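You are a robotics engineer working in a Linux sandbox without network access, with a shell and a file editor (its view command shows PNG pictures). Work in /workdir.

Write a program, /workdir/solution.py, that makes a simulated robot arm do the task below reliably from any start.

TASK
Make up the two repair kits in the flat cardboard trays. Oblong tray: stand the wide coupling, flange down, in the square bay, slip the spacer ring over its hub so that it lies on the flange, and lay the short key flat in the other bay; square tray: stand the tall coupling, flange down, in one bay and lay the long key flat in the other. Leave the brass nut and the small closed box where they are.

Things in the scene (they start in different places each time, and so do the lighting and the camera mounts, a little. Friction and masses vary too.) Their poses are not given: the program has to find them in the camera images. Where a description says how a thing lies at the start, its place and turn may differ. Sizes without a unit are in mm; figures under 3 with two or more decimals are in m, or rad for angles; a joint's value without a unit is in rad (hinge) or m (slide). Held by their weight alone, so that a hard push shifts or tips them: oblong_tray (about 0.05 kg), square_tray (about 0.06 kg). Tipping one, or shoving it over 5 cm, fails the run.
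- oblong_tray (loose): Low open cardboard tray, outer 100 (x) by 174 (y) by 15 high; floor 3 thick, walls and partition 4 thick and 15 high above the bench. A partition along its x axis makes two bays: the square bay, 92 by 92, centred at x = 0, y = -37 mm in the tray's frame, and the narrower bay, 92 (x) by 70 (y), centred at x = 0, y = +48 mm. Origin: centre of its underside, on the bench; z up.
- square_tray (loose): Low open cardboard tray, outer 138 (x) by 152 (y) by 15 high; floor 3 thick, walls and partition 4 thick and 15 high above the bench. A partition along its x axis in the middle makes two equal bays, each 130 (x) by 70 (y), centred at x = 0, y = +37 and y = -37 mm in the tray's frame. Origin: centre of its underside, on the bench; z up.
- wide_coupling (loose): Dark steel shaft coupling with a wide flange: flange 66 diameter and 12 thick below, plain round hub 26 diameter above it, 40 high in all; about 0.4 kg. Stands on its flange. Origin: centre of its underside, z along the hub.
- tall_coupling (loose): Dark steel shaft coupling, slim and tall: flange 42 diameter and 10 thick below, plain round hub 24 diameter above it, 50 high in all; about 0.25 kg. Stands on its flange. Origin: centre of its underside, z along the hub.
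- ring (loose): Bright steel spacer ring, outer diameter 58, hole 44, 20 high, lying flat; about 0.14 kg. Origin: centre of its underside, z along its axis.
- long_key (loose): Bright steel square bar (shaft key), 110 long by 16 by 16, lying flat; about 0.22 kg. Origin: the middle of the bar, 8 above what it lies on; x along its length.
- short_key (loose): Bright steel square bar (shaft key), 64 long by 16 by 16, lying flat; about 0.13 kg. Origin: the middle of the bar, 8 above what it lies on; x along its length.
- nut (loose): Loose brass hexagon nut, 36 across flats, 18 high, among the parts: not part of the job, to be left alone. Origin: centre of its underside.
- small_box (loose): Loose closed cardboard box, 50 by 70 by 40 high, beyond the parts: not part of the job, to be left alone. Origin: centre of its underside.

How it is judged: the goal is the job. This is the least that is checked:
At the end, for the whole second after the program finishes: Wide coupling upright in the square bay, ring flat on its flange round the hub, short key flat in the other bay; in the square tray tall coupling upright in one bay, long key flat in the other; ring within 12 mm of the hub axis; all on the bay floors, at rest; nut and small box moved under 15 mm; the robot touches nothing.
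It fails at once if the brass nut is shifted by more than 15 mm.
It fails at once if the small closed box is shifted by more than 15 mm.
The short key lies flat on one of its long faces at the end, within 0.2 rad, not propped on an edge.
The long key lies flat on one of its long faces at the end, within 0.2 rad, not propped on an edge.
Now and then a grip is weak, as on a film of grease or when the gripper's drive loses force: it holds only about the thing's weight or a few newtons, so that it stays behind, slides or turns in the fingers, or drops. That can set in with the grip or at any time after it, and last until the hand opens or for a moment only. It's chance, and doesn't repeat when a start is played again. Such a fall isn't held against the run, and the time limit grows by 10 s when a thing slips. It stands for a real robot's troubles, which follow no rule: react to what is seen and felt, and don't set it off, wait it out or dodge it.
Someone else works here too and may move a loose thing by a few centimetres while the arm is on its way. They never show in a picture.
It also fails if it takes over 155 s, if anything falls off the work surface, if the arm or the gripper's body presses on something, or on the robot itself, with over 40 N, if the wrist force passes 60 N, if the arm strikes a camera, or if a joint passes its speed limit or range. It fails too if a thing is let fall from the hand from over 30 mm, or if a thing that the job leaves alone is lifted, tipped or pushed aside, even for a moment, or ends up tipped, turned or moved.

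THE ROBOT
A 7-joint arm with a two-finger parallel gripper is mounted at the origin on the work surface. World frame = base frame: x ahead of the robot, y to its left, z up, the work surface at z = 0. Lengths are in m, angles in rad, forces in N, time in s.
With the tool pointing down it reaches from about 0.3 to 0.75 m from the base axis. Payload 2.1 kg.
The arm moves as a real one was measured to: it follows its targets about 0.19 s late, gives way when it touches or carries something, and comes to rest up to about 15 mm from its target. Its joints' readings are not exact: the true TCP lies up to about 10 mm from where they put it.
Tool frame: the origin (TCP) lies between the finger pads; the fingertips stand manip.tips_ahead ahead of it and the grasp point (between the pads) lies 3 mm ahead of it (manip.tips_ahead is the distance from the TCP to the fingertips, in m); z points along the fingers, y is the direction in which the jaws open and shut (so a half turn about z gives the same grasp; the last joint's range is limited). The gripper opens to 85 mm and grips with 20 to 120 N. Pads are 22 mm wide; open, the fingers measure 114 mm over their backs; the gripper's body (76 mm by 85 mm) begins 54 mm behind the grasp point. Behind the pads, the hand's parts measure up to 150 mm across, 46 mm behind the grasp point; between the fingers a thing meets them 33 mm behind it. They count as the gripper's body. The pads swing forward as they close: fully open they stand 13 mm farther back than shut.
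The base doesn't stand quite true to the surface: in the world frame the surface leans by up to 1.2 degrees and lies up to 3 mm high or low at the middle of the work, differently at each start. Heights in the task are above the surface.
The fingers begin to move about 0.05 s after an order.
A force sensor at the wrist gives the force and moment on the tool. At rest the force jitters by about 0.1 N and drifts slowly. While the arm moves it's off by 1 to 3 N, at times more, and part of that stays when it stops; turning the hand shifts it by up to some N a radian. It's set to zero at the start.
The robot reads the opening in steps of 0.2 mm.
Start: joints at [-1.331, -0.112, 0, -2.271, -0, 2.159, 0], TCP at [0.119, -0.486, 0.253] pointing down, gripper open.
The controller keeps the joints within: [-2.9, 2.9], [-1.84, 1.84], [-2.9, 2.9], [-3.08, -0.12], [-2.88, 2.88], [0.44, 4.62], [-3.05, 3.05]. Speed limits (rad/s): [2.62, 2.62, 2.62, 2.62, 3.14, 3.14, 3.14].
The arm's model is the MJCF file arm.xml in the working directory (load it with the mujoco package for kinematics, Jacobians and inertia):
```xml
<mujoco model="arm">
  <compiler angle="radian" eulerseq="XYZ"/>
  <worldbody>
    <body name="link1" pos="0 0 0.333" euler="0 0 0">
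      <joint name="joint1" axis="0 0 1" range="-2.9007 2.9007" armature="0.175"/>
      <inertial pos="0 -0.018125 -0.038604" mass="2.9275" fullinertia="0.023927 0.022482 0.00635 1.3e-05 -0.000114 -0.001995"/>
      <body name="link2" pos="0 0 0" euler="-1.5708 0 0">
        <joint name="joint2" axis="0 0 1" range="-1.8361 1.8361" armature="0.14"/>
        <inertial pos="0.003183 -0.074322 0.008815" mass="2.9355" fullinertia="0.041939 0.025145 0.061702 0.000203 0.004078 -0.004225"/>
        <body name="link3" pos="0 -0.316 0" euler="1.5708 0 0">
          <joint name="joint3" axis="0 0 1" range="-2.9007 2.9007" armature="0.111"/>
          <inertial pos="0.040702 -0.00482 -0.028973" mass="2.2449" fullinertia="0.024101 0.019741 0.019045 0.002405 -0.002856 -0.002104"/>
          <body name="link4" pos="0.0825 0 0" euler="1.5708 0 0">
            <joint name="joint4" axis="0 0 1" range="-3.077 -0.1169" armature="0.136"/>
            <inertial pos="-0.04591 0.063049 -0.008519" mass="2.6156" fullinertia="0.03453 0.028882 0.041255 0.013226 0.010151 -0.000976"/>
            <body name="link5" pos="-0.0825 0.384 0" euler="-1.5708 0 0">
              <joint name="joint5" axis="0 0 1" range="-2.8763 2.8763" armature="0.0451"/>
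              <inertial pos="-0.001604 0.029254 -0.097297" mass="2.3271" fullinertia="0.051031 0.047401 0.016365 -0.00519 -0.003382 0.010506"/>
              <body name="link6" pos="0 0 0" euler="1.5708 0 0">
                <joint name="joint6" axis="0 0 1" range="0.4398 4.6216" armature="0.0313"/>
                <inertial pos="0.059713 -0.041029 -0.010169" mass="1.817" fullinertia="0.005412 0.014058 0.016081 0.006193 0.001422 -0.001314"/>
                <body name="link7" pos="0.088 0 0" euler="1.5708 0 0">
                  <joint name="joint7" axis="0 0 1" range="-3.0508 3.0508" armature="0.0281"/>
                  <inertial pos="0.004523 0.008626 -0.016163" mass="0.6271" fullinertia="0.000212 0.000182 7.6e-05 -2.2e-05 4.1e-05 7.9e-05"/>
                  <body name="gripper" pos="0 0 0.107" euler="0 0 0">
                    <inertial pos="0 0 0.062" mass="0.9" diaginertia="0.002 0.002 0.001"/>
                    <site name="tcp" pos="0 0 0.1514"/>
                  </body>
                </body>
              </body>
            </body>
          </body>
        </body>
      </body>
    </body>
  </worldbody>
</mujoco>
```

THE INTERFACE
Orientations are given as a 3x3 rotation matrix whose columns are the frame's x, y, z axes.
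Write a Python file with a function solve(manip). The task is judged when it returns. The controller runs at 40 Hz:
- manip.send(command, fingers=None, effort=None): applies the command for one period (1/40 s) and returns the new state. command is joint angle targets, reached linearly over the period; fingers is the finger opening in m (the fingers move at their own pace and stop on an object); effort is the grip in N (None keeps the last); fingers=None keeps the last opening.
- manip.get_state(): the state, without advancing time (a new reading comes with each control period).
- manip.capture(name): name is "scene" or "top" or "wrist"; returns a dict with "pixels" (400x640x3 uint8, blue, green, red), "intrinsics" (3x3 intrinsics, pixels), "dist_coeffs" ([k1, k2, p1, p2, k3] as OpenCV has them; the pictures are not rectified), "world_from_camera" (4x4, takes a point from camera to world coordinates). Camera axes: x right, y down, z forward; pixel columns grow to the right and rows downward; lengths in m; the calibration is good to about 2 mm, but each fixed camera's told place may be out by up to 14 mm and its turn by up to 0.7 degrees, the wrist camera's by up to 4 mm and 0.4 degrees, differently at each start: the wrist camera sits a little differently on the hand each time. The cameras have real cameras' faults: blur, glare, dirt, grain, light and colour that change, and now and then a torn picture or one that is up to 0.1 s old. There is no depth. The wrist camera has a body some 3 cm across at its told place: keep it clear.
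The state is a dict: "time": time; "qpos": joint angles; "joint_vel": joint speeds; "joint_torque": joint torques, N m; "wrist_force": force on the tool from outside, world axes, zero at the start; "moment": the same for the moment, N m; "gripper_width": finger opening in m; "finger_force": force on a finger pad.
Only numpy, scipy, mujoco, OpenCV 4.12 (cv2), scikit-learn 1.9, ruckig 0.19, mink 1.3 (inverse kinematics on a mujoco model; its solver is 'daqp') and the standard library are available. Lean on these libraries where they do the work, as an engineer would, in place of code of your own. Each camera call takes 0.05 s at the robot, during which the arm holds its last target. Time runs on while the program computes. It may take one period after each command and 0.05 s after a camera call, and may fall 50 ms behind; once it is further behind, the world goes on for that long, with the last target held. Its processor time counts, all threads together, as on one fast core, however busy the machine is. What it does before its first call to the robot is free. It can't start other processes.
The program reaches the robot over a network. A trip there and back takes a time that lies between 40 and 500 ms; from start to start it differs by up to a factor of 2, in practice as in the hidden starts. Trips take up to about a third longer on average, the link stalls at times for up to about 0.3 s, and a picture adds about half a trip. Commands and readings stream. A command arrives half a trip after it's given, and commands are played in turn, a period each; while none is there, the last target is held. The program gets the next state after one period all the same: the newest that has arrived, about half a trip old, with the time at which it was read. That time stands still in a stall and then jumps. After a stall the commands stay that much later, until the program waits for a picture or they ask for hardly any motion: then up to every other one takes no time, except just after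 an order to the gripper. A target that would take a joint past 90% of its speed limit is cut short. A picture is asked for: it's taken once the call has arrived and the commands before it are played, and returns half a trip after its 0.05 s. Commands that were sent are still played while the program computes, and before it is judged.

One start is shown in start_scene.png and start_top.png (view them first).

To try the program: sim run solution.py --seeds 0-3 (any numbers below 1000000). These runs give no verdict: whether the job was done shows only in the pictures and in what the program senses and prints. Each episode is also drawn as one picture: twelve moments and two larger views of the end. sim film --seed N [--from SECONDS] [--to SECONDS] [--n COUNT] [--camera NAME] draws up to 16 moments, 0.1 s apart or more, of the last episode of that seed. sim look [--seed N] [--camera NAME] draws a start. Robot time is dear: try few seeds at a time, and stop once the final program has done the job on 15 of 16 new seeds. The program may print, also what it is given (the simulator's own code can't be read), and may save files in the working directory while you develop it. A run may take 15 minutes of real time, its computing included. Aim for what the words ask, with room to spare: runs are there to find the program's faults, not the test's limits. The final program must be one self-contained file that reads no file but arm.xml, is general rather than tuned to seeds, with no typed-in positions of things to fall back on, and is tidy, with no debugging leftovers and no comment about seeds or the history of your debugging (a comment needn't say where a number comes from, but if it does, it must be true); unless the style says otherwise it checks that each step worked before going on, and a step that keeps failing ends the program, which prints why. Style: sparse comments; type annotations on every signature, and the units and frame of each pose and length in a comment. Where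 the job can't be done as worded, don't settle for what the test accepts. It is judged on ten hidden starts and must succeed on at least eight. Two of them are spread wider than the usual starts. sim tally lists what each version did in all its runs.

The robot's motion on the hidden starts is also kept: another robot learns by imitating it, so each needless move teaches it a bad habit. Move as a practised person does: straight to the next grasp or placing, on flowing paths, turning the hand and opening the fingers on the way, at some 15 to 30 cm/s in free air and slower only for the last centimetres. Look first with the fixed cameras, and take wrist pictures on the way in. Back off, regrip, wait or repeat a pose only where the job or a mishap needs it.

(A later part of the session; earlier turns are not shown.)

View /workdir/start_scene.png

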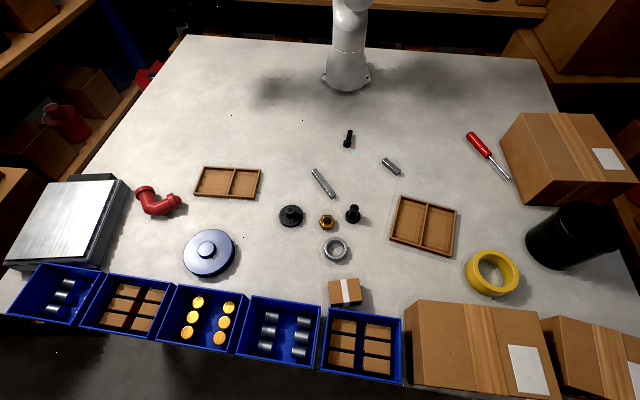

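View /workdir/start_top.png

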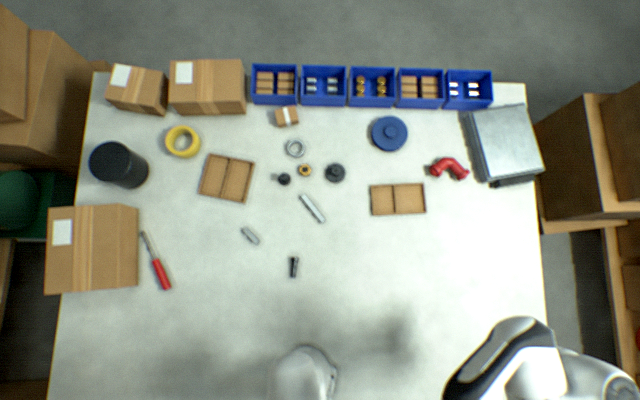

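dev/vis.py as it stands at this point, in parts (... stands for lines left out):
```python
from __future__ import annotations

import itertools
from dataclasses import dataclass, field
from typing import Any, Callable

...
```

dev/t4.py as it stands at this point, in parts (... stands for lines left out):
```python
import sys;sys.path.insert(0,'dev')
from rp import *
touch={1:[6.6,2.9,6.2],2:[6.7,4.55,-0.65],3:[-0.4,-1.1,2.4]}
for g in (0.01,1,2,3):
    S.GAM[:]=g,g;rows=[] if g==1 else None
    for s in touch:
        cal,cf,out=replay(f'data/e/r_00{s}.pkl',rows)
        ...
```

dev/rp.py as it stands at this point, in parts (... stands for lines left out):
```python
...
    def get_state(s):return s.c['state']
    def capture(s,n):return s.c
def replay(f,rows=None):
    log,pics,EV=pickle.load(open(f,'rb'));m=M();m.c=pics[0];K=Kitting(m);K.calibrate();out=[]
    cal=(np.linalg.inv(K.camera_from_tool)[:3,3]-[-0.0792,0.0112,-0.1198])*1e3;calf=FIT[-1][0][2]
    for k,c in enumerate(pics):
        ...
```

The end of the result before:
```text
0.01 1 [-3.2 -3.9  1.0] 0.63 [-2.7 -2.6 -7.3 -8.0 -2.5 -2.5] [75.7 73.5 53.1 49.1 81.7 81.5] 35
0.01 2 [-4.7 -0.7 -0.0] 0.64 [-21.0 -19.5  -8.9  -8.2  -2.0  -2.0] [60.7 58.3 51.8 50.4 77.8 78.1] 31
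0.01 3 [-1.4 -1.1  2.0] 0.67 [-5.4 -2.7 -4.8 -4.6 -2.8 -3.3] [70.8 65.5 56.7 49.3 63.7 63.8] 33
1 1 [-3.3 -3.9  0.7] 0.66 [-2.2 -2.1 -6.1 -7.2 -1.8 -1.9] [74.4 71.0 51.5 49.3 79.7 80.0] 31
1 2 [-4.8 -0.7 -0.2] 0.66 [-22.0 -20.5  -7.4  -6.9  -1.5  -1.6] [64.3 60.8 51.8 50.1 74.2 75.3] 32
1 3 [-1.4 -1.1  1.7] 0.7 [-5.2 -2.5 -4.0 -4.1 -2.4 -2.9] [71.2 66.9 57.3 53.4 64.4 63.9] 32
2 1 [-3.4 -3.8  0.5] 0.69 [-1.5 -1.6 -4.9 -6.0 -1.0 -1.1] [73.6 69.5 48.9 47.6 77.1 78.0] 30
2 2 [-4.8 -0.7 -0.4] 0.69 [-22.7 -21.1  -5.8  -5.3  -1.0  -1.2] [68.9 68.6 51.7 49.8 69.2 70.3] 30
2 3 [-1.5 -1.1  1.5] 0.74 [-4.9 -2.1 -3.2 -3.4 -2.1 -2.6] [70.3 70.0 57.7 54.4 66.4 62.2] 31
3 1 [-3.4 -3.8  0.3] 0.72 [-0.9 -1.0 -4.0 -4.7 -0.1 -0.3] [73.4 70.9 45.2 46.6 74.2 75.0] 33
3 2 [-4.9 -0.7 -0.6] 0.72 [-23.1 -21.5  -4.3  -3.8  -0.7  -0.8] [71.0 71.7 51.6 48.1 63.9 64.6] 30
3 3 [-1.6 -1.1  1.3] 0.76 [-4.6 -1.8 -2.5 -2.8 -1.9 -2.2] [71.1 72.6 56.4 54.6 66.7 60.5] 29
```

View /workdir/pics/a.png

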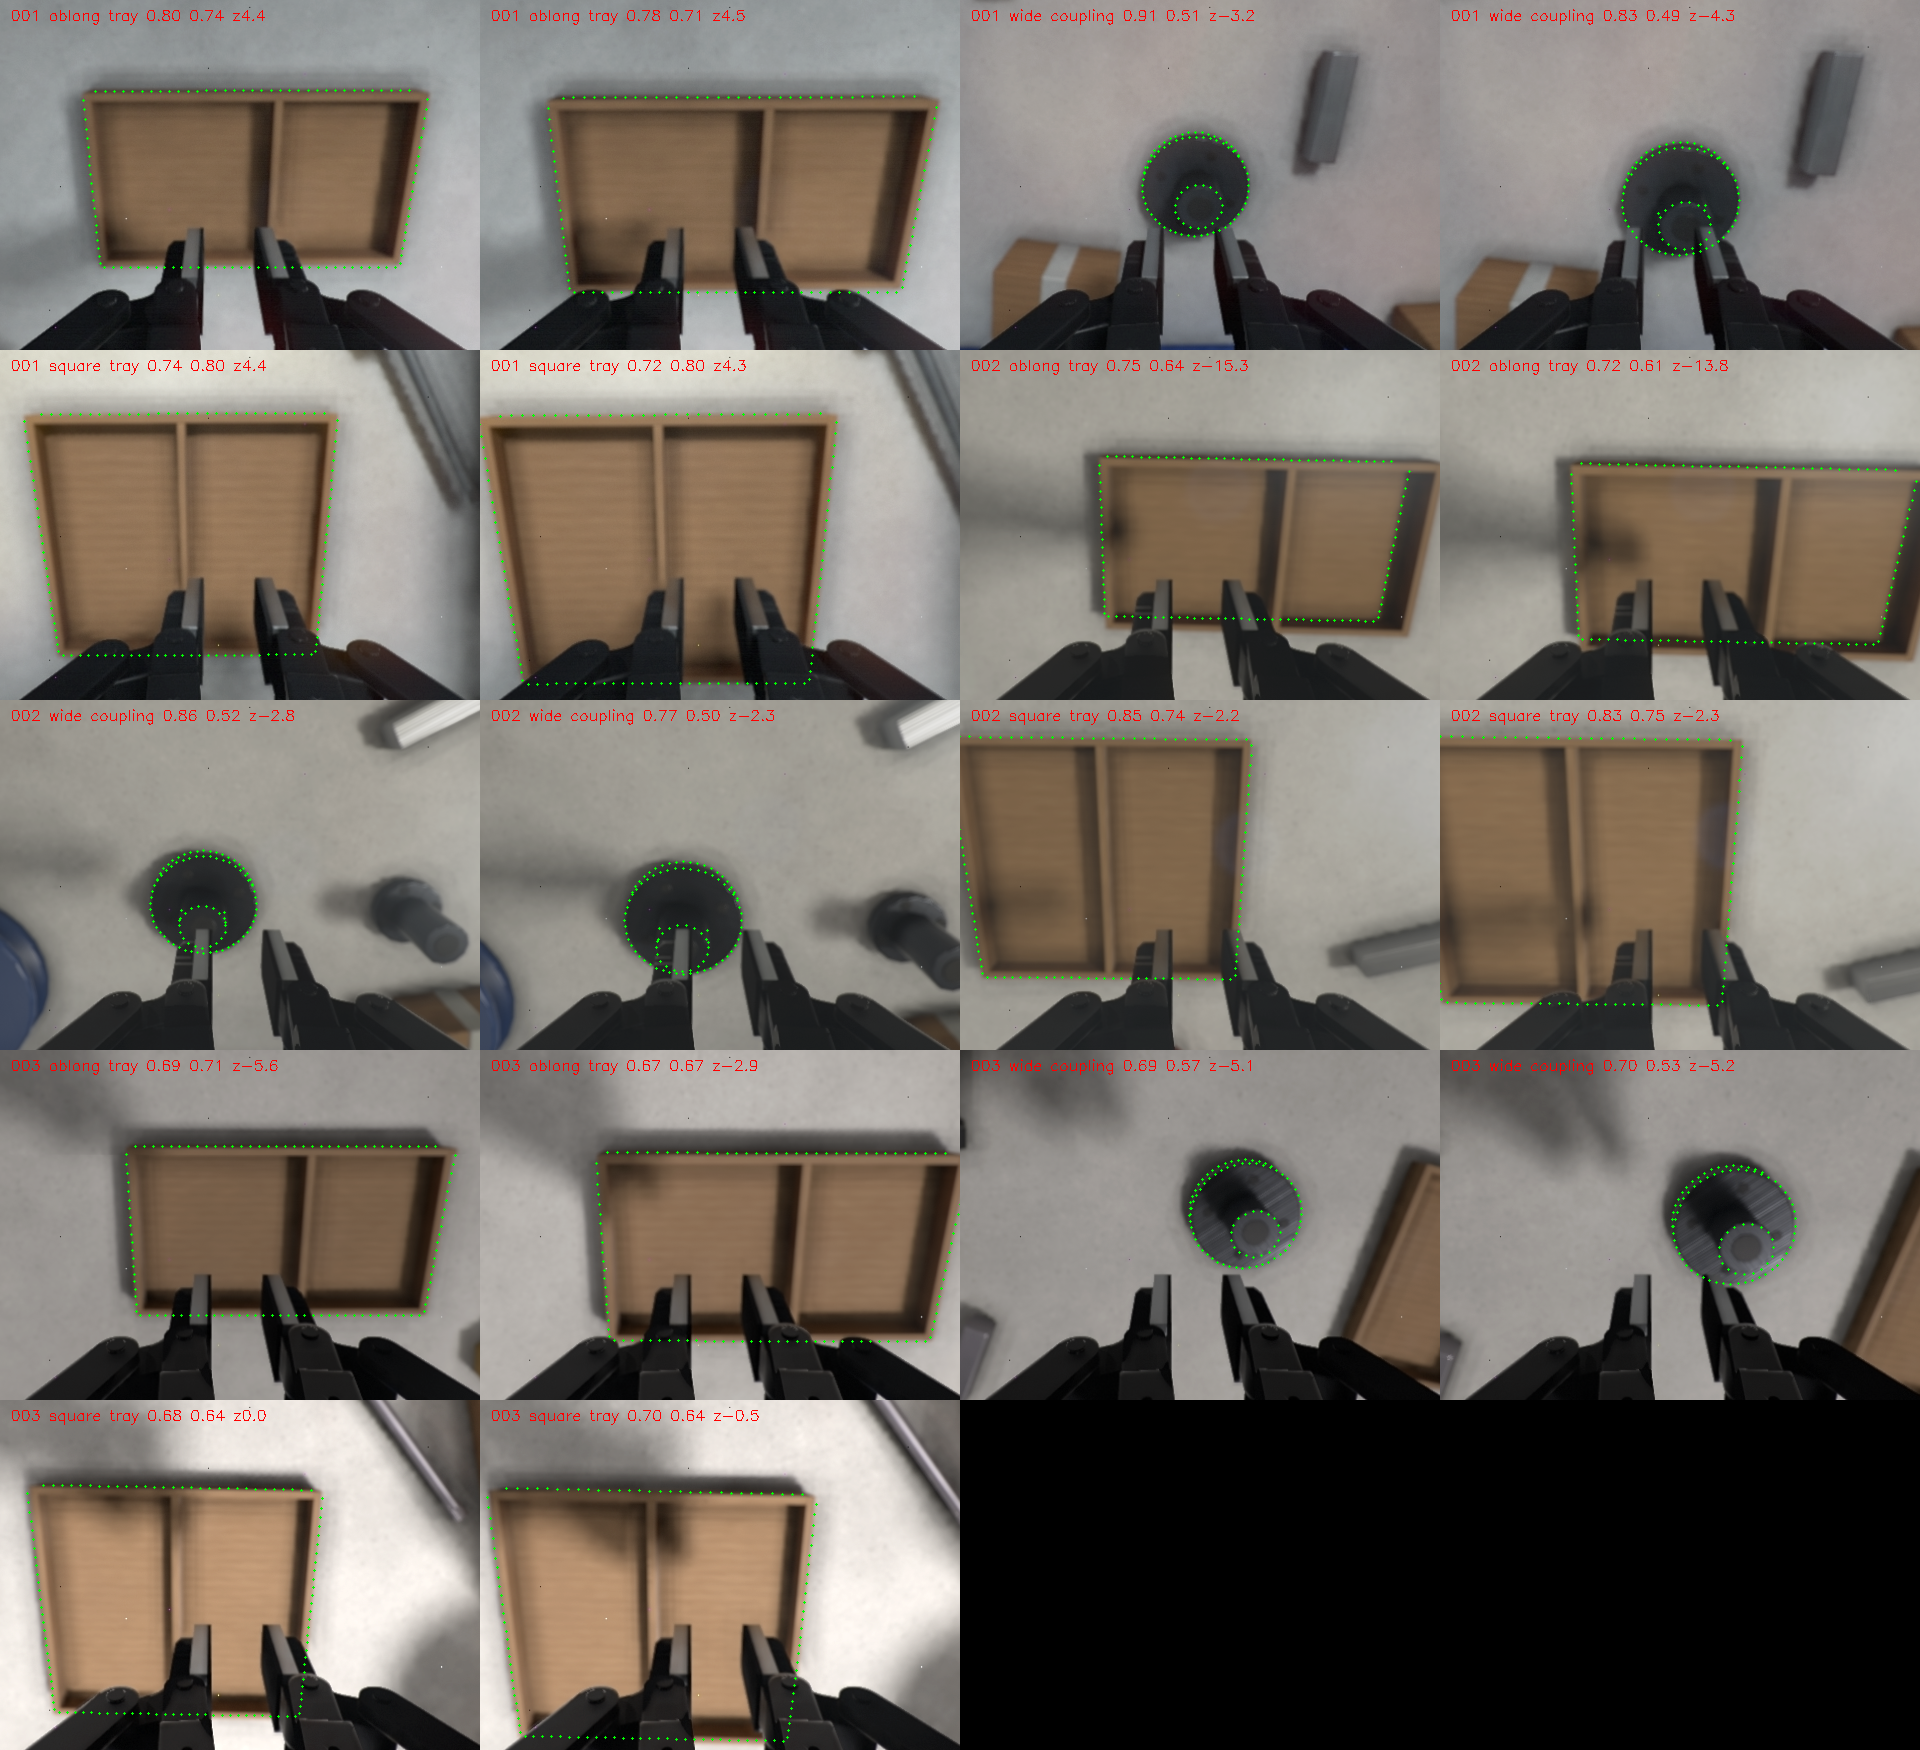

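```bash
cd /workdir; python - <<'E'
s=open('solution.py').read()
def rep(a,b,n=1):
    global s
    assert s.count(a)>=1,a
    s=s.replace(a,b)
def span(a,b,new):
    global s
    i=s.index(a);j=s.index(b,i) if b else len(s);s=s[:i]+new+s[j:]
rep("GAM=[1.0,1.0]\n","")
rep("import ruckig\n","import ruckig\nfrom scipy.spatial import cKDTree\n")
span('        """Edge strength along','        fine, coarse','''        """Edge strength along rows of tones: the first rise in warmth, or else any sharp step (shadows are soft)."""
        light = np.exp(GAMMA * (profile[..., 0] - profile[..., 0].mean(axis=1, keepdims=True)))
        if warm:
            warmth = np.maximum.accumulate((profile[..., 1] - profile[:, :3, 1].mean(axis=1, keepdims=True)) * light, axis=1)
            return cv2.GaussianBlur(np.gradient(np.minimum(warmth, 0.6), axis=1), (7, 1), 1.2)
        slope = np.gradient(np.dstack([light / GAMMA, 0.6 * profile[..., 1]]), axis=1)
''')
rep("# ---------------------------------------------------------------- vision\n\n","# ---------------------------------------------------------------- vision\n\nGAMMA = 2.2  # blurred edges lie true only in linear light\n\n")
rep("(14, 10, 6, 4, 3, 2), warm","(10, 8, 5, 3, 2), warm")
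rep('''        if self.finish == "card":
            self.skin = foot.rim(0.003, 0.05)[0] * [0.85, 0.85, 1]
        elif foot.half_y''','''        if foot.half_y''')
span("        skin = apply(body, shape.skin)","\n\nMatch =",'''        return agree / (0.75 * seen + 0.25 * len(points)) - 0.35 * self.misfit(shape, body, shifts)

    def mean(self, image: Array, points: Array, shifts: Array) -> Array:
        """The image's mean over those of points (m, world) that show, for each of shifts (m, world xy)."""
        shown = np.maximum(self.read(self.clear, points, shifts).sum(axis=1), 1)
        return np.einsum("ij...->...i", self.read(image, points, shifts)) / shown

    def misfit(self, shape: Shape, body: Array, shifts: Array) -> Array:
        """How badly the colours suit the shape's finish, from 0 up."""
        if shape.finish == "card":
            points, tangents = (a[::3] for a in shape.silhouette((self.eye - body[:3, 3]) @ body[:3, :3]))
            inward = 0.003 * np.cross([0, 0, 1], tangents)
            inner, outer = (self.mean(self.warmth, apply(body, points + side * inward), shifts) for side in (1, -1))
            return 1 - inner + outer
        bright, warm, _ = self.mean(self.contrast, apply(body, shape.skin), shifts)
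        if shape.finish == "brass":
            return np.clip(1 - warm / 0.25, 0, 1.5)
        tint = np.clip(np.abs(warm) * np.exp(np.minimum(bright, 0)) / 0.2 - 0.5, 0, 1)
        return tint + np.clip(1 + bright / 0.5, 0, 1) * (shape.finish == "dark")
''')
rep('''        self.contrast = (smooth - self.bench(tones)) * self.clear[..., None]
''','''        self.contrast = (smooth - self.bench(tones)) * self.clear[..., None]
        self.warmth = np.clip(self.contrast[..., 1] / 0.3, 0, 1)
''')
rep("        self.options = options\n","")
rep('''    def aim(self, goal: Array, speed: Array, acceleration: Array) -> None:
        self.input.target_position = goal.tolist()
        self.input.max_velocity = speed.tolist()
''','''    def aim(self, goal: Array, speed: Array, acceleration: Array, through: float = 0.0) -> None:
        """Sets the goal, the limits, and the velocity with which to pass through the goal."""
        self.input.target_position = goal.tolist()
        self.input.target_velocity = [through] * len(goal)
        self.input.max_velocity = np.maximum(speed, np.abs(self.velocity)).tolist()
''')
span("    def climb(","    def brake",'''    def climb(self, z: float, speed: float = 0.2, through: float = 0.0) -> None:
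        """Heads for the height z (m, world) at up to speed (m/s), to pass it at through (m/s, upward)."""
        self.vertical.aim(np.array([z]), np.array([speed]), np.array([0.8]), through)

''')
rep("        self.opening = 0.085  # m, as ordered\n","        self.opening, self.effort = MAX_OPENING, FIRM  # m and N, as ordered\n")
rep("self.opening, 50.0)","self.opening, self.effort)")
rep("COASTING = 0.17","MAX_OPENING = 0.085  # m\nFIRM, LIGHT = 50.0, 20.0  # N of grip\nCOASTING = 0.17")
rep("(max(width, 0.0) / 0.085)","(max(width, 0.0) / MAX_OPENING)")
span("        for axes in (self.level, self.vertical):","        return View(shot)",'''        pause = self.state["time"] - before + 0.05
        self.level.coast(pause)
        self.vertical.coast(pause)
        self.joints = self.solve_joints()
        self.joint_speeds *= np.exp(-pause / COASTING)
''')
rep('''        self.placed: list[Shape] = []
''','''        self.placed: list[Shape] = []
        self.astray: set[Shape] = set()  # parts whose place is only a guess
        self.home = self.arm.pose  # out of the fixed cameras' way
''')
span("    def measure_load","    def follow",'''    def measure_load(self, view: View, tool: Array) -> None:
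        """Sees how the part sits in the fingers, in case it has slid or turned."""
        def place(values: Array) -> Array:
            return tool @ DOWN @ self.load_frame(values)

        def fit(start: Array) -> tuple[Array, Array, float]:
            edges = self.held.edges(apply(np.linalg.inv(place(start)), view.eye), 50)
            return view.fit(edges, place, start, np.array([0.004, 0.004, 0.05]), (5, 4, 3, 2, 1.5))

        usual = fit(self.in_hand)
        if usual[2] < 0.35:
            starts = [[0, -0.007, 0], [0, -0.014, 0]] + [[0, 0, pitch] for pitch in (-0.6, -0.4, -0.2, 0.2, 0.4, 0.6)]
            slipped = max((fit(self.in_hand + start) for start in np.array(starts)), key=lambda f: f[2])
            if slipped[2] > max(usual[2] + 0.1, 0.4):
                self.in_hand = slipped[0]
        else:
            self.in_hand = (self.in_hand + usual[0]) / 2

    def rest_height(self, shape: Shape, pose: Array) -> float:
        """About how high (m above the bench) a part's underside lies at pose, given what is under it."""
        if shape is RING and apart(pose, self.poses[WIDE]) < 0.012:
            return self.poses[WIDE][2] + WIDE.prisms[0].top
        things = [apply(frame(p), s.crest) for s, p in self.poses.items() if s not in (shape, self.held)]
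        under = np.vstack(things)[shape.gap(pose, np.vstack(things)) < -0.002, 2]
        in_tray = any(tray.gap(self.poses[tray], pose[:3]) < 0 for tray in TRAYS)
        return max(0.7 * under.max(initial=0.0), FLOOR * in_tray)

    def locate(self, view: View, plan: Plan, shape: Shape, radius: float) -> bool:
        """Updates a thing's pose if the wrist picture shows it within radius (m) of where it was."""
        old = self.poses[shape]
        shifts = disc(radius, 0.003)
        cost = 0.1 * np.hypot(*shifts.T) / max(radius, 0.06)
        if shape not in TRAYS:
            spots = old[:3] + np.c_[shifts, np.zeros(len(shifts))]
            taken = cKDTree(self.clutter[:, :2]).query(spots[:, :2], distance_upper_bound=0.008)[0] < 0.008
            for other in self.poses.keys() & set(SMALL) - {shape, self.held} - self.astray:
                if {shape, other} != {RING, WIDE} or WIDE not in self.placed:
                    taken |= other.gap(self.poses[other], spots) < 0.004
            cost += 0.3 * taken
        turns = np.linspace(-0.35, 0.35, 11) if shape in TRAYS else np.arange(-12, 12) * np.pi / 24
        pose = search([plan], shape, old + [0, 0, self.bench.height(old), 0], shifts, turns, cost)[1]
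        score, pose = search([plan], shape, pose, disc(0.003, 0.001), (turns[1] - turns[0]) * np.linspace(-0.6, 0.6, 5))
        pose, errors, found = view.settle(shape, pose)
        if score < (0.35 if shape in self.astray else 0.45) or found < 0.25 or errors[:2].max() > 0.004:
            return False
        rest = self.rest_height(shape, pose) if shape in self.astray else old[2]
        if shape is not NUT and shape not in self.astray:
            bias, scatter = (0.0015, 0.0015) if shape in TRAYS else (0.004, 0.003)
            self.bench.add(pose[:3] + [0, 0, bias - rest], float(np.hypot(errors[2], scatter)))
        ray = pose[:3] + [0, 0, 0.012] - view.eye
        pose[:2] += ray[:2] / ray[2] * (self.bench.height(pose) + rest - pose[2])
        pose[2] = rest
        self.poses[shape] = pose
        self.follow(shape, old, pose)
        return True

''')
span("        if part.period:\n            yaws, slides","    def plan_release",'''        if part.period:
            yaws = now + wrap(pose[3] - now, np.pi) + np.array([-np.pi, 0, np.pi])
            slides = np.array([0, -0.3, 0.3, -0.6, 0.6]) * part.reach
        else:
            yaws, slides = now + np.arange(-18, 19) * np.pi / 18, np.zeros(1)
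        lifts = [0.0, part.height - grip.tips - 0.007] if part is RING else [0.0]
        options = []
        for yaw in yaws[np.abs(yaws - bearing) < 2.3]:
            turning = 0.5 * abs(yaw - now) + 0.5 * abs(self.plan_release(part, yaw)[3] - yaw) + 0.6 * (yaw - bearing) ** 2
            for slide, lift in itertools.product(slides, lifts):
                grasp = pose + [slide * np.cos(yaw), slide * np.sin(yaw), grip.tips + lift, yaw - pose[3]]
                room = self.clearance(points, grasp, grip.opening)
                narrower = np.clip(2 * (0.008 - room), 0, 0.014)
                room += narrower / 2
                cost = turning + 60 * abs(slide) + 200 * lift + 40 * narrower
                cost += 100 * max(0.014 - room, 0) + 600 * max(0.004 - room, 0)
                options.append((cost, grasp, grip.opening - narrower, room))
        return min(options, key=lambda o: o[0])[1:]

''')
rep("from dataclasses","import itertools\nfrom dataclasses")
rep('''    def next_part(self)''','''    def seated(self, part: Shape) -> bool:
        """Whether the part, as last seen, lies where it belongs."""
        tray, bay = self.bays[part]
        if part is RING:
            return WIDE in self.placed and apart(self.poses[RING], self.poses[WIDE]) < 0.0105
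        foot = apply(np.linalg.inv(frame(self.poses[tray])) @ frame(self.poses[part]), part.foot)
        return bool(bay.distance(foot).max() < (-0.001 if part.finish == "dark" else 0.0005))

    def next_part(self)''')
rep('''        rooms = {}
        for part in ready:
''','''        rooms = {}
        for part in ready:
''')
span("        arm.climb(cruise + hang,","    def close(",'''        arm.climb(max(cruise + hang, start[2]), 0.22)
        arm.until(lambda: arm.pose[2] + 0.15 * arm.vertical.velocity[0] >= free + self.hang())
        arm.steer(goal)
        arm.until(lambda: arm.pose[2] >= free + 0.003 + hang)
        arm.opening = opening
        level = there + goal[2] + hang
        arm.until(lambda: arm.pose[2] > level and arm.level.remaining <= 0.12 + (arm.pose[2] - level) / 0.07)
        arm.climb(level - 0.015, 0.07)
        arm.until(lambda: arm.level.remaining < PERIOD and arm.pose[2] <= level + 0.004 and arm.vertical.velocity[0] <= 0)

    def descend(self, goal: Array, gate: float, slow: float) -> bool:
        """Takes the TCP down to the pose goal, passing gate (m, world z) only once in line; False if it bumps.

        The last slow metres are covered gently.
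        """
        arm = self.arm
        rest = arm.state["wrist_force"][2]

        def bumped() -> bool:
            return arm.state["wrist_force"][2] - rest > 12.0

        arm.steer(goal, 0.15)
        if arm.level.remaining > 0.15 + (arm.pose[2] - gate) / 0.11:
            arm.climb(min(gate, arm.pose[2] - 0.005), 0.07)
            arm.until(lambda: arm.level.remaining < 0.2)
        if arm.pose[2] > goal[2] + slow + 0.012:
            arm.climb(goal[2] + slow, 0.12, -0.045)
            arm.until(lambda: bumped() or arm.vertical.remaining < 1.5 * PERIOD)
        arm.climb(goal[2], 0.045)
        arm.until(lambda: bumped() or arm.vertical.remaining == 0)
        if not bumped():
            return True
        arm.climb(arm.measured()[2] - 0.003)
        arm.until(arm.still, 1.5)
        return False

''')
rep("        arm.opening = 0.0\n        readings","        arm.opening, arm.effort = 0.0, FIRM\n        readings")
span("    def let_go(",None,'''    def let_go(self) -> None:
        arm, width = self.arm, self.arm.state["gripper_width"]
        arm.watch, arm.load, self.held = None, 0.0, None
        arm.opening = min(width + 0.016, MAX_OPENING)
        if not arm.until(lambda: arm.state["gripper_width"] > min(width + 0.005, MAX_OPENING - 0.002), 3.0):
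            raise Failure("the fingers don't open")

    def check_load(self) -> None:
        arm, part = self.arm, self.held
        if arm.state["gripper_width"] > GRIPS[part].width - 0.007:
            return
        at = arm.measured()
        if apart(at, self.poses[part]) > 0.02:
            self.poses[part] = np.r_[at[:2] + 0.1 * arm.level.velocity[:2], 0.0, at[3]]
            self.astray.add(part)
        arm.watch, arm.load, self.held = None, 0.0, None
        arm.brake()
        raise Mishap(f"the {part.name} slipped out")

    # ------------------------------------------------------------ steps

    def find(self, part: Shape) -> None:
        """Looks for a stray part: from high above where it was, failing that with the fixed cameras."""
        arm, guess = self.arm, self.poses[part]
        bearing = np.arctan2(guess[1], guess[0])
        self.approach(np.r_[guess[:2], 0.13, np.clip(arm.pose[3], bearing - 1.9, bearing + 1.9)], MAX_OPENING)
        for _ in range(2):
            view, plan = self.look()
            for tray in TRAYS:
                if apart(self.poses[tray], guess) < 0.12:
                    self.locate(view, plan, tray, 0.03)
            if self.locate(view, plan, part, 0.12):
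                return
        arm.climb(self.home[2])
        arm.steer(self.home)
        arm.until(arm.still)
        survey = Survey([arm.capture("scene"), arm.capture("top")])
        found = survey.parts([s for s in SMALL if s not in self.placed], survey.trays())
        if part not in found:
            raise Failure(f"the {part.name} is nowhere to be seen")
        self.poses[part] = found[part]

    def pick(self, part: Shape) -> None:
        arm, grip = self.arm, GRIPS[part]
        grasp, opening, _ = self.plan_grasp(part)
        self.approach(np.r_[grasp[:2], self.poses[part][2] + max(part.height, 0.03) + LOOK_GAP, grasp[3]], opening)
        view, plan = self.look()
        if not self.locate(view, plan, part, 0.06):
            self.astray.add(part)
            raise Mishap(f"the wrist camera doesn't show the {part.name}")
        for other in SMALL:
            if other in self.poses and other is not part and other.gap(self.poses[other], self.poses[part][:3]) < 0.075:
                self.locate(view, plan, other, 0.04)
        grasp, arm.opening, _ = self.plan_grasp(part)
        bench = self.bench.height(grasp)
        goal = grasp + [0, 0, bench + arm.tips_ahead(grip.width), 0]
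        gate = bench + self.skyline(arm.pose, grasp, 0.05) + 0.008 + arm.tips_ahead(arm.opening)
        if not self.descend(goal, gate, 0.004) and arm.measured()[2] - goal[2] > part.height - grip.tips - 0.007:
            raise Mishap(f"the fingers bumped on the way to the {part.name}")
        width = self.close()
        if abs(width - grip.width + 0.001) > 0.004:
            self.let_go()
            raise Mishap(f"the fingers closed to {width * 1000:.0f} mm on the {part.name}")
        offset = apply(np.linalg.inv(frame(arm.measured())), self.poses[part][:3] + [0, 0, bench])
        self.held, self.in_hand = part, np.array([offset[0], offset[2], 0.0])
        self.astray.discard(part)
        arm.load, arm.watch = grip.mass, self.check_load

    def hand_pose(self, spot: Array) -> Array:
        """The TCP's pose with the held part lying flat at spot (a pose, z from the bench)."""
        along, up, _ = self.in_hand
        return spot + [-along * np.cos(spot[3]), -along * np.sin(spot[3]), self.bench.height(spot) - up, 0]

    def set_down(self, part: Shape, extra: float) -> float:
        """Lowers the part after a look from extra (m) higher than usual; gives how far (m) it stopped short."""
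        arm, tray = self.arm, self.bays[part][0]
        spot = self.plan_release(part, arm.pose[3])
        rim = FLOOR + WIDE.height if part is RING else WALL
        self.approach(np.r_[self.hand_pose(spot)[:2], rim + LOOK_GAP + extra, spot[3]], 0.0)
        view, plan = self.look()
        if not self.locate(view, plan, tray, 0.06 + extra):
            return np.inf
        if part is RING:
            self.locate(view, plan, WIDE, 0.03)
        spot = self.plan_release(part, arm.pose[3])
        goal = self.hand_pose(spot)
        arm.effort = LIGHT if abs(self.in_hand[2]) > 0.12 else FIRM  # a light grip lets it turn flat on the floor
        self.descend(goal - [0, 0, PRESS, 0], self.bench.height(spot) + rim + 0.008 + self.hang(), PRESS + 0.005)
        arm.until(arm.still, 1.5)
        arm.until(lambda: arm.measured()[2] - goal[2] < SEATED, 0.5)
        self.poses[part] = spot
        return arm.measured()[2] - goal[2]

    def place(self, part: Shape) -> None:
        for extra in (0.0, 0.02, 0.05):
            short = self.set_down(part, extra)
            if short < 0.022:
                break
            print(f"Trying again: the {part.name} didn't get down into the {self.bays[part][0].name}.")
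        else:
            raise Failure(f"the {part.name} can't be set down")
        self.let_go()
        if short > SEATED:
            self.astray.add(part)
            raise Mishap(f"the {part.name} touched down {short * 1000:.0f} mm high")

    def kit(self, part: Shape) -> None:
        """Gets one part into its place."""
        for _ in range(5):
            try:
                if part in self.astray:
                    self.find(part)
                if not self.seated(part):
                    self.pick(part)
                    self.place(part)
                self.astray.discard(part)
                self.placed.append(part)
                return
            except Mishap as mishap:
                print(f"Mishap: {mishap}.")
        raise Failure(f"five tries at the {part.name} went wrong")

    def run(self) -> None:
        self.calibrate()
        self.survey()
        while len(self.placed) < len(GRIPS):
            self.kit(self.next_part())
        self.arm.climb(max(self.arm.pose[2], 0.12))
        self.arm.until(self.arm.still, 2.0)


def solve(manip: Any) -> None:
    try:
        Kitting(manip).run()
        print("Both kits are made up.")
    except Failure as failure:
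        print(f"Stopped: {failure}.")
''')
rep("FINGER_BACK = ","PRESS = 0.005  # m by which a set-down aims below the floor; the arm gives way\nSEATED = 0.007  # m above the floor up to which a touch-down counts as on it\nFINGER_BACK = ")
rep("    RING: Grip(0.058, 0.084, 0.005,","    RING: Grip(0.058, 0.084, 0.006,")
rep("0.042, 0.004,","0.042, 0.005,")
open('solution.py','w').write(s)
E
sed -i 's/for g in (0.01,1,2,3)/for g in (1,)/; s/S.GAM\[:\]=g,g;//' dev/t4.py
sed -i 's/m.c=pics\[0\];K=Kitting(m);/m.c=pics[0];K=Kitting(m);K.clutter=np.array([[0,0,0.]]);/' dev/rp.py
OMP_NUM_THREADS=1 python dev/t4.py;OMP_NUM_THREADS=1 python dev/t2.py | cut -c1-60;  bash dev/go.sh 2-5; python dev/ov.py 2 3
```

```text
1 1 [-3.4 -3.8  0.5] 0.7 [-1.4 -1.4 -4.7 -5.7 -0.8 -1.0] [73.7 70.1 48.6 47.5 76.5 77.4] 50
1 2 [-4.9 -0.7 -0.4] 0.7 [-22.8 -21.2  -5.4  -5.0  -1.0  -1.1] [69.4 69.5 51.8 49.2 68.7 69.2] 45
1 3 [-1.5 -1.1  1.4] 0.74 [-4.9 -2.1 -3.1 -3.3 -2.0 -2.6] [70.4 70.5 57.6 54.3 66.1 61.8] 45
000 0.93  oblo 0.43/0.11 squa 0.69/0.08 wide 0.74/-0.65 ring
001 0.96  oblo 0.75/0.14 squa 0.73/0.09 wide 0.84/0.00 ring 
002 0.95  oblo 0.65/0.06 squa 0.64/-0.06 wide 0.72/0.00 ring
003 1.14  oblo 0.76/0.10 squa 0.67/0.10 wide 0.67/0.00 ring 
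004 1.23  oblo 0.57/0.11 squa 0.63/0.10 wide 0.74/0.00 ring 
005 0.91  oblo 0.68/0.06 squa 0.59/0.03 wide 0.81/0.00 ring 
006 0.82  oblo 0.65/0.11 squa 0.59/0.08 wide 0.77/0.00 ring 
007 1.05  oblo 0.67/0.11 squa 0.56/0.01 wide 0.78/0.00 ring 
008 1.03  oblo 0.75/0.14 squa 0.75/0.14 wide 0.84/-0.49 ring
009 0.85  oblo 0.63/0.03 squa 0.59/0.02 wide 0.71/0.00 ring 
010 0.95  oblo 0.61/0.14 squa 0.73/0.12 wide 0.81/0.05 ring 
011 0.99  oblo 0.55/0.09 squa 0.59/0.08 wide 0.80/0.00 ring 
012 0.84  oblo 0.72/0.13 squa 0.71/0.12 wide 0.84/0.00 ring 
013 0.81  oblo 0.66/0.01 squa 0.57/-0.01 wide 0.73/0.00 ring
014 0.85  oblo 0.60/0.08 squa 0.61/0.06 wide 0.76/0.00 ring 
015 0.84  oblo 0.69/0.13 squa 0.69/0.12 wide 0.77/0.00 ring 
016 0.80  oblo 0.67/0.08 squa 0.68/0.09 wide 0.76/0.00 ring 
017 0.94  oblo 0.72/0.15 squa 0.78/0.11 wide 0.86/0.11 ring 
018 0.95  oblo 0.60/0.11 squa 0.69/0.09 wide 0.77/0.00 ring 
019 0.88  oblo 0.73/0.12 squa 0.75/0.10 wide 0.81/-0.64 ring
020 1.11  oblo 0.53/-0.05 squa 0.42/-0.06 wide 0.84/-0.66 ri
021 0.88  oblo 0.66/0.11 squa 0.55/0.10 wide 0.75/-0.15 ring
022 0.99  oblo 0.66/0.12 squa 0.65/0.11 wide 0.64/0.00 ring 
023 0.98  oblo 0.64/0.09 squa 0.65/0.09 wide 0.80/-0.13 ring
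seed 2: ran (40.32 s, 1.18 s of it while the program computed)
  peaks (forces smoothed over 0.04 s; joint_speed as a share of its limit): {'wrist_N': 11.07, 'joint_speed': 0.5}; upsets: ['wide_coupling was moved 19 mm at 3.7 s']
  printed:
      4.5 wide c 1 s0.79 f0.50 d[ 14.4 -22.2] z-0.1±1.5 gp3.7 25ms
      5.9 close w24.3 e[-1.1 -0.3  1.1  0.5] F50
          load d[ -0.1  -2.1 -29.2] f0.58 used[ -0.0  -1.1 -14.6]
      8.3 oblong 1 s0.55 f0.69 d[-11.3  18.4] z7.6±0.6 gp8.9 37ms
      9.6 open e[ 0.7 -0.5  1.8 -1.0]
     11.6 ring   1 s0.62 f0.29 d[-9.5  2.0] z6.1±1.7 gp7.7 24ms
     12.8 close w55.5 e[ 1.2 -0.7  3.0 -0.1] F54
          load d[  2.1  -1.8 -25.2] f0.48 used[  1.0  -0.9 -12.6]
     14.5 oblong 1 s0.58 f0.72 d[ 1.3 -0.1] z8.4±0.7 gp9.5 36ms
     14.5 wide c 1 s0.65 f0.41 d[-0.2 -0.3] z4.4±3.8 gp9.2 16ms
     15.8 open e[ 1.3 -0.4  1.5 -2.6]
     18.2 short  1 s0.63 f0.51 d[0.7 3.8] z-4.4±2.8 gp5.2 40ms
     18.2 nut    1 s0.86 f0.35 d[-3.4  0.4] z5.2±2.8 gp4.7 20ms
     19.7 close w14.1 e[ 0.3 -0.4  2.5 -1.8] F52
          load d[ 0.2 -3.5  7.1] f0.65 used[ 0.1 -1.7  3.6]
     22.1 oblong 1 s0.64 f0.68 d[-0.7  1.6] z5.0±0.6 gp8.5 36ms
     23.1 open e[ 1.9 -1.6  3.7 -2.1]
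     25.9 tall c 1 s0.85 f0.62 d[-3.3 -3.0] z-3.5±2.0 gp3.5 19ms
     27.2 close w22.6 e[-1.1 -0.7  1.3 -0.3] F50
          load d[  1.0  -2.2 -16.7] f0.40 used[ 0.5 -1.1 -8.3]
     29.7 square 1 s0.65 f0.74 d[ -9.8 -10.1] z-2.3±0.7 gp-0.6 39ms
     30.8 open e[-0.0  1.1  0.9  1.2]
     33.1 long k 1 s0.72 f0.53 d[-1.3 -4.3] z8.5±1.7 gp3.3 39ms
     34.3 close w14.3 e[-0.4  0.3  0.8 -1.7] F52
          load d[  0.3  -1.5 -39.4] f0.59 used[  0.1  -0.7 -19.7]
     36.3 square 1 s0.72 f0.70 d[1.2 1.3] z-1.8±0.6 gp0.1 38ms
     37.4 open e[1.7 0.4 4.6 2.1]
    Both kits are made up.
seed 3: ran (30.11 s, 1.63 s of it while the program computed)
  peaks (forces smoothed over 0.04 s; joint_speed as a share of its limit): {'wrist_N': 20.04, 'joint_speed': 0.39}; upsets: ['wide_coupling was moved 25 mm at 3.8 s']
  printed:
      4.9 wide c 1 s0.69 f0.60 d[-11.9  26.0] z-4.7±1.3 gp-0.7 22ms
      6.3 close w24.3 e[ 0.6  0.2 -0.3 -1.4] F49
          load d[  0.3  -3.7 -34.0] f0.54 used[  0.2  -1.8 -17.0]
      8.5 oblong 1 s0.60 f0.72 d[ 13.5 -29.8] z-1.3±0.7 gp0.1 44ms
      9.8 open e[ 1.1 -0.3  3.2  0.9]
     11.6 ring   1 s0.70 f0.41 d[  8.2 -15.6] z-0.2±1.4 gp2.0 27ms
     12.8 close w55.9 e[ 0.4 -0.6  3.0  0.1] F54
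          load d[ -0.4   2.1 -41.9] f0.51 used[ -0.2   1.0 -21.0]
     14.3 oblong 1 s0.62 f0.73 d[-1.3 -1.8] z-3.8±0.7 gp-0.7 36ms
     14.3 wide c 1 s0.67 f0.39 d[ 2.6 -0.8] z-4.9±3.7 gp-0.8 23ms
     15.6 open e[1.4 0.4 3.0 0.2]
     17.5 short  1 s0.68 f0.39 d[-12.8  -8.6] z-11.2±3.1 gp-1.3 36ms
     17.5 nut    1 s0.79 f0.38 d[10.3  3.1] z4.3±3.1 gp-0.3 20ms
    Mishap: the fingers bumped on the way to the short key.
     19.8 short  1 s0.73 f0.61 d[8.6 0.5] z-21.6±3.3 gp-3.1 36ms
    Mishap: the fingers bumped on the way to the short key.
     22.0 short  1 s0.76 f0.58 d[4.1 0.1] z-20.6±3.1 gp-4.5 41ms
     22.0 nut    1 s0.75 f0.33 d[ 4.7 -0.2] z0.1±3.3 gp-3.5 20ms
    Mishap: the fingers bumped on the way to the short key.
     24.4 short  1 s0.71 f0.50 d[ 3.5 -2.7] z-24.0±3.5 gp-5.8 43ms
     24.4 nut    1 s0.80 f0.36 d[-2.7 -0.3] z2.5±2.9 gp-5.0 19ms
    Mishap: the fingers bumped on the way to the short key.
     26.8 short  1 s0.75 f0.47 d[ 5.0 -3.0] z-25.2±3.7 gp-6.9 43ms
     26.8 nut    1 s0.78 f0.34 d[ 4.3 -0.4] z-0.8±2.9 gp-6.1 20ms
    Mishap: the fingers bumped on the way to the short key.
    Stopped: five tries at the short key went wrong.
seed 4: ran (35.84 s, 1.61 s of it while the program computed)
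  peaks (forces smoothed over 0.04 s; joint_speed as a share of its limit): {'wrist_N': 10.8, 'joint_speed': 0.33}
  printed:
      4.9 wide c 1 s0.90 f0.55 d[17.2 -4.3] z2.1±1.3 gp5.7 23ms
      4.9 short  0 s0.47 f0.40 d[0.0 0.0] z4.9±5.4 gp5.8 30ms
      6.2 close w24.3 e[ 0.1 -0.5  0.4 -0.8] F50
          load d[  0.0  -2.5 -11.6] f0.52 used[ 0.0 -1.2 -5.8]
      7.6 oblong 1 s0.77 f0.73 d[-4.6  2.2] z5.5±0.6 gp6.8 45ms
      8.7 open e[ 0.7 -0.9  3.1 -1.1]
     10.4 ring   1 s0.71 f0.35 d[ 5.1 -3.2] z0.8±1.8 gp5.6 31ms
     11.6 close w56.5 e[ 1.5 -0.5  1.6 -0.5] F53
          load d[ -1.0   1.6 -15.1] f0.55 used[-0.5  0.8 -7.5]
     13.0 oblong 1 s0.76 f0.71 d[ 0.3 -0.1] z5.5±0.7 gp6.8 40ms
     13.0 wide c 1 s0.71 f0.35 d[ 2.5 -2.8] z6.2±4.6 gp6.8 19ms
     14.2 open e[ 1.2 -1.2  3.2 -1.5]
     16.1 short  1 s0.70 f0.43 d[13.6  5.4] z-3.2±2.9 gp4.2 36ms
     16.1 long k 1 s0.54 f0.43 d[ 2.2 -1.2] z11.4±6.5 gp5.3 28ms
     17.4 close w14.3 e[-1.1  0.1  1.4 -0.4] F52
          load d[  3.1  -0.8 -10.1] f0.39 used[ 1.5 -0.4 -5.0]
     19.3 oblong 1 s0.71 f0.64 d[0.5 0.9] z6.4±0.6 gp7.2 37ms
     20.4 open e[ 1.0 -1.3  2.7 -0.4]
     22.0 tall c 1 s0.93 f0.57 d[-3.8 -0.1] z-2.3±2.1 gp5.8 20ms
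     23.3 close w22.4 e[-0.3 -1.8  1.4  1.9] F49
          load d[ -0.5  -4.0 -24.1] f0.49 used[ -0.3  -2.0 -12.1]
     25.6 square 1 s0.72 f0.75 d[-1.8 -5.3] z5.9±0.7 gp7.0 36ms
     26.7 open e[1.0 0.6 9.1 1.0]
     28.9 long k 1 s0.88 f0.59 d[-3.8 -1.7] z-1.9±2.1 gp4.7 36ms
     30.1 close w14.3 e[-0.8  0.3  1.6 -0.3] F53
          load d[ 1.4 -4.1  3.5] f0.65 used[ 0.7 -2.0  1.8]
     32.0 square 1 s0.72 f0.72 d[0.2 1.0] z5.8±0.6 gp7.0 44ms
     33.0 open e[-0.5  0.7  1.7 -1.0]
    Both kits are made up.
seed 5: ran (46.88 s, 1.48 s of it while the program computed)
  peaks (forces smoothed over 0.04 s; joint_speed as a share of its limit): {'wrist_N': 10.29, 'joint_speed': 0.47}
  printed:
      4.7 wide c 1 s0.96 f0.57 d[ 5.3 -3.3] z-2.4±1.3 gp1.5 24ms
      5.9 close w24.3 e[-0.7  0.3  1.1  0.3] F51
          load d[ -0.3  -1.4 -11.1] f0.56 used[-0.2 -0.7 -5.6]
      7.8 oblong 1 s0.73 f0.77 d[-2.9 -4.6] z-2.8±0.6 gp-1.1 47ms
      8.9 open e[0.5 1.7 2.6 1.0]
     11.4 ring   1 s0.74 f0.44 d[5.0 3.9] z1.0±1.4 gp3.1 24ms
     11.4 nut    1 s0.93 f0.31 d[1.7 3.1] z0.3±2.3 gp2.4 19ms
     12.7 close w56.5 e[ 0.9 -0.0  2.5 -0.1] F53
          load d[  0.6  -0.2 -22.1] f0.45 used[  0.3  -0.1 -11.0]
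     15.0 oblong 1 s0.77 f0.77 d[-0.1 -0.5] z-2.8±0.7 gp-1.1 35ms
     15.0 wide c 1 s0.80 f0.50 d[-0.7  1.4] z-7.9±3.3 gp-1.7 20ms
     16.3 open e[0.7 0.7 3.3 2.0]
     19.4 short  1 s0.74 f0.48 d[-1.1 10.7] z5.5±2.2 gp7.1 44ms
     20.7 close w14.3 e[-0.6 -0.2  1.7 -0.1] F52
          load d[ 1.0 -0.5 10.0] f0.73 used[ 0.5 -0.3  5.0]
     23.2 oblong 1 s0.78 f0.72 d[1.4 1.1] z-1.3±0.6 gp-0.8 35ms
     24.2 open e[1.0 0.5 4.1 0.7]
     26.1 tall c 1 s0.90 f0.60 d[-1.7 -1.4] z-6.6±2.0 gp0.0 20ms
     27.4 close w22.6 e[ 0.7  0.3 -0.2 -0.2] F49
          load d[  1.6  -2.5 -12.2] f0.49 used[ 0.8 -1.3 -6.1]
     29.7 square 1 s0.73 f0.78 d[2.2 4.1] z6.8±0.6 gp7.8 40ms
     30.6 open e[-0.1 -1.2  2.9 -0.7]
     32.9 long k 1 s0.55 f0.50 d[  3.2 -13.3] z6.4±2.1 gp5.3 36ms
     32.9 nut    0 s0.89 f0.23 d[0.0 0.0] z-1.2±2.6 gp3.9 20ms
     34.3 close w14.3 e[ 0.6 -1.3  0.1 -0.2] F51
          load d[   2.4    1.0 -597.9] f0.47 used[   2.4    1.0 -597.9]
     36.6 square 1 s0.69 f0.73 d[-0.3 -0.2] z7.7±0.6 gp8.7 36ms
     38.1 open e[ 2.7  0.2 13.7 -2.2]
    Mishap: the long key touched down 9 mm high.
     39.7 square 1 s0.71 f0.76 d[ 0.8 -1.0] z7.7±0.7 gp8.9 20ms
     39.7 long k 1 s0.86 f0.65 d[11.1 -3.5] z-5.2±4.6 gp8.2 92ms
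     40.4 long k 1 s0.96 f0.55 d[ 4.8 -0.5] z9.7±1.7 gp8.2 41ms
     40.4 tall c 1 s0.76 f0.61 d[-0.5 -1.3] z-0.4±1.7 gp9.0 21ms
     41.7 close w14.3 e[-0.4 -1.0  0.4 -0.5] F51
          load d[ -0.8  -4.2 -57.3] f0.56 used[ -0.4  -2.1 -28.7]
     42.8 square 1 s0.70 f0.72 d[-0.8  1.0] z7.6±0.6 gp8.6 40ms
     43.7 open e[-0.2 -0.9  8.3 -0.9]
    Both kits are made up.
4 run
```

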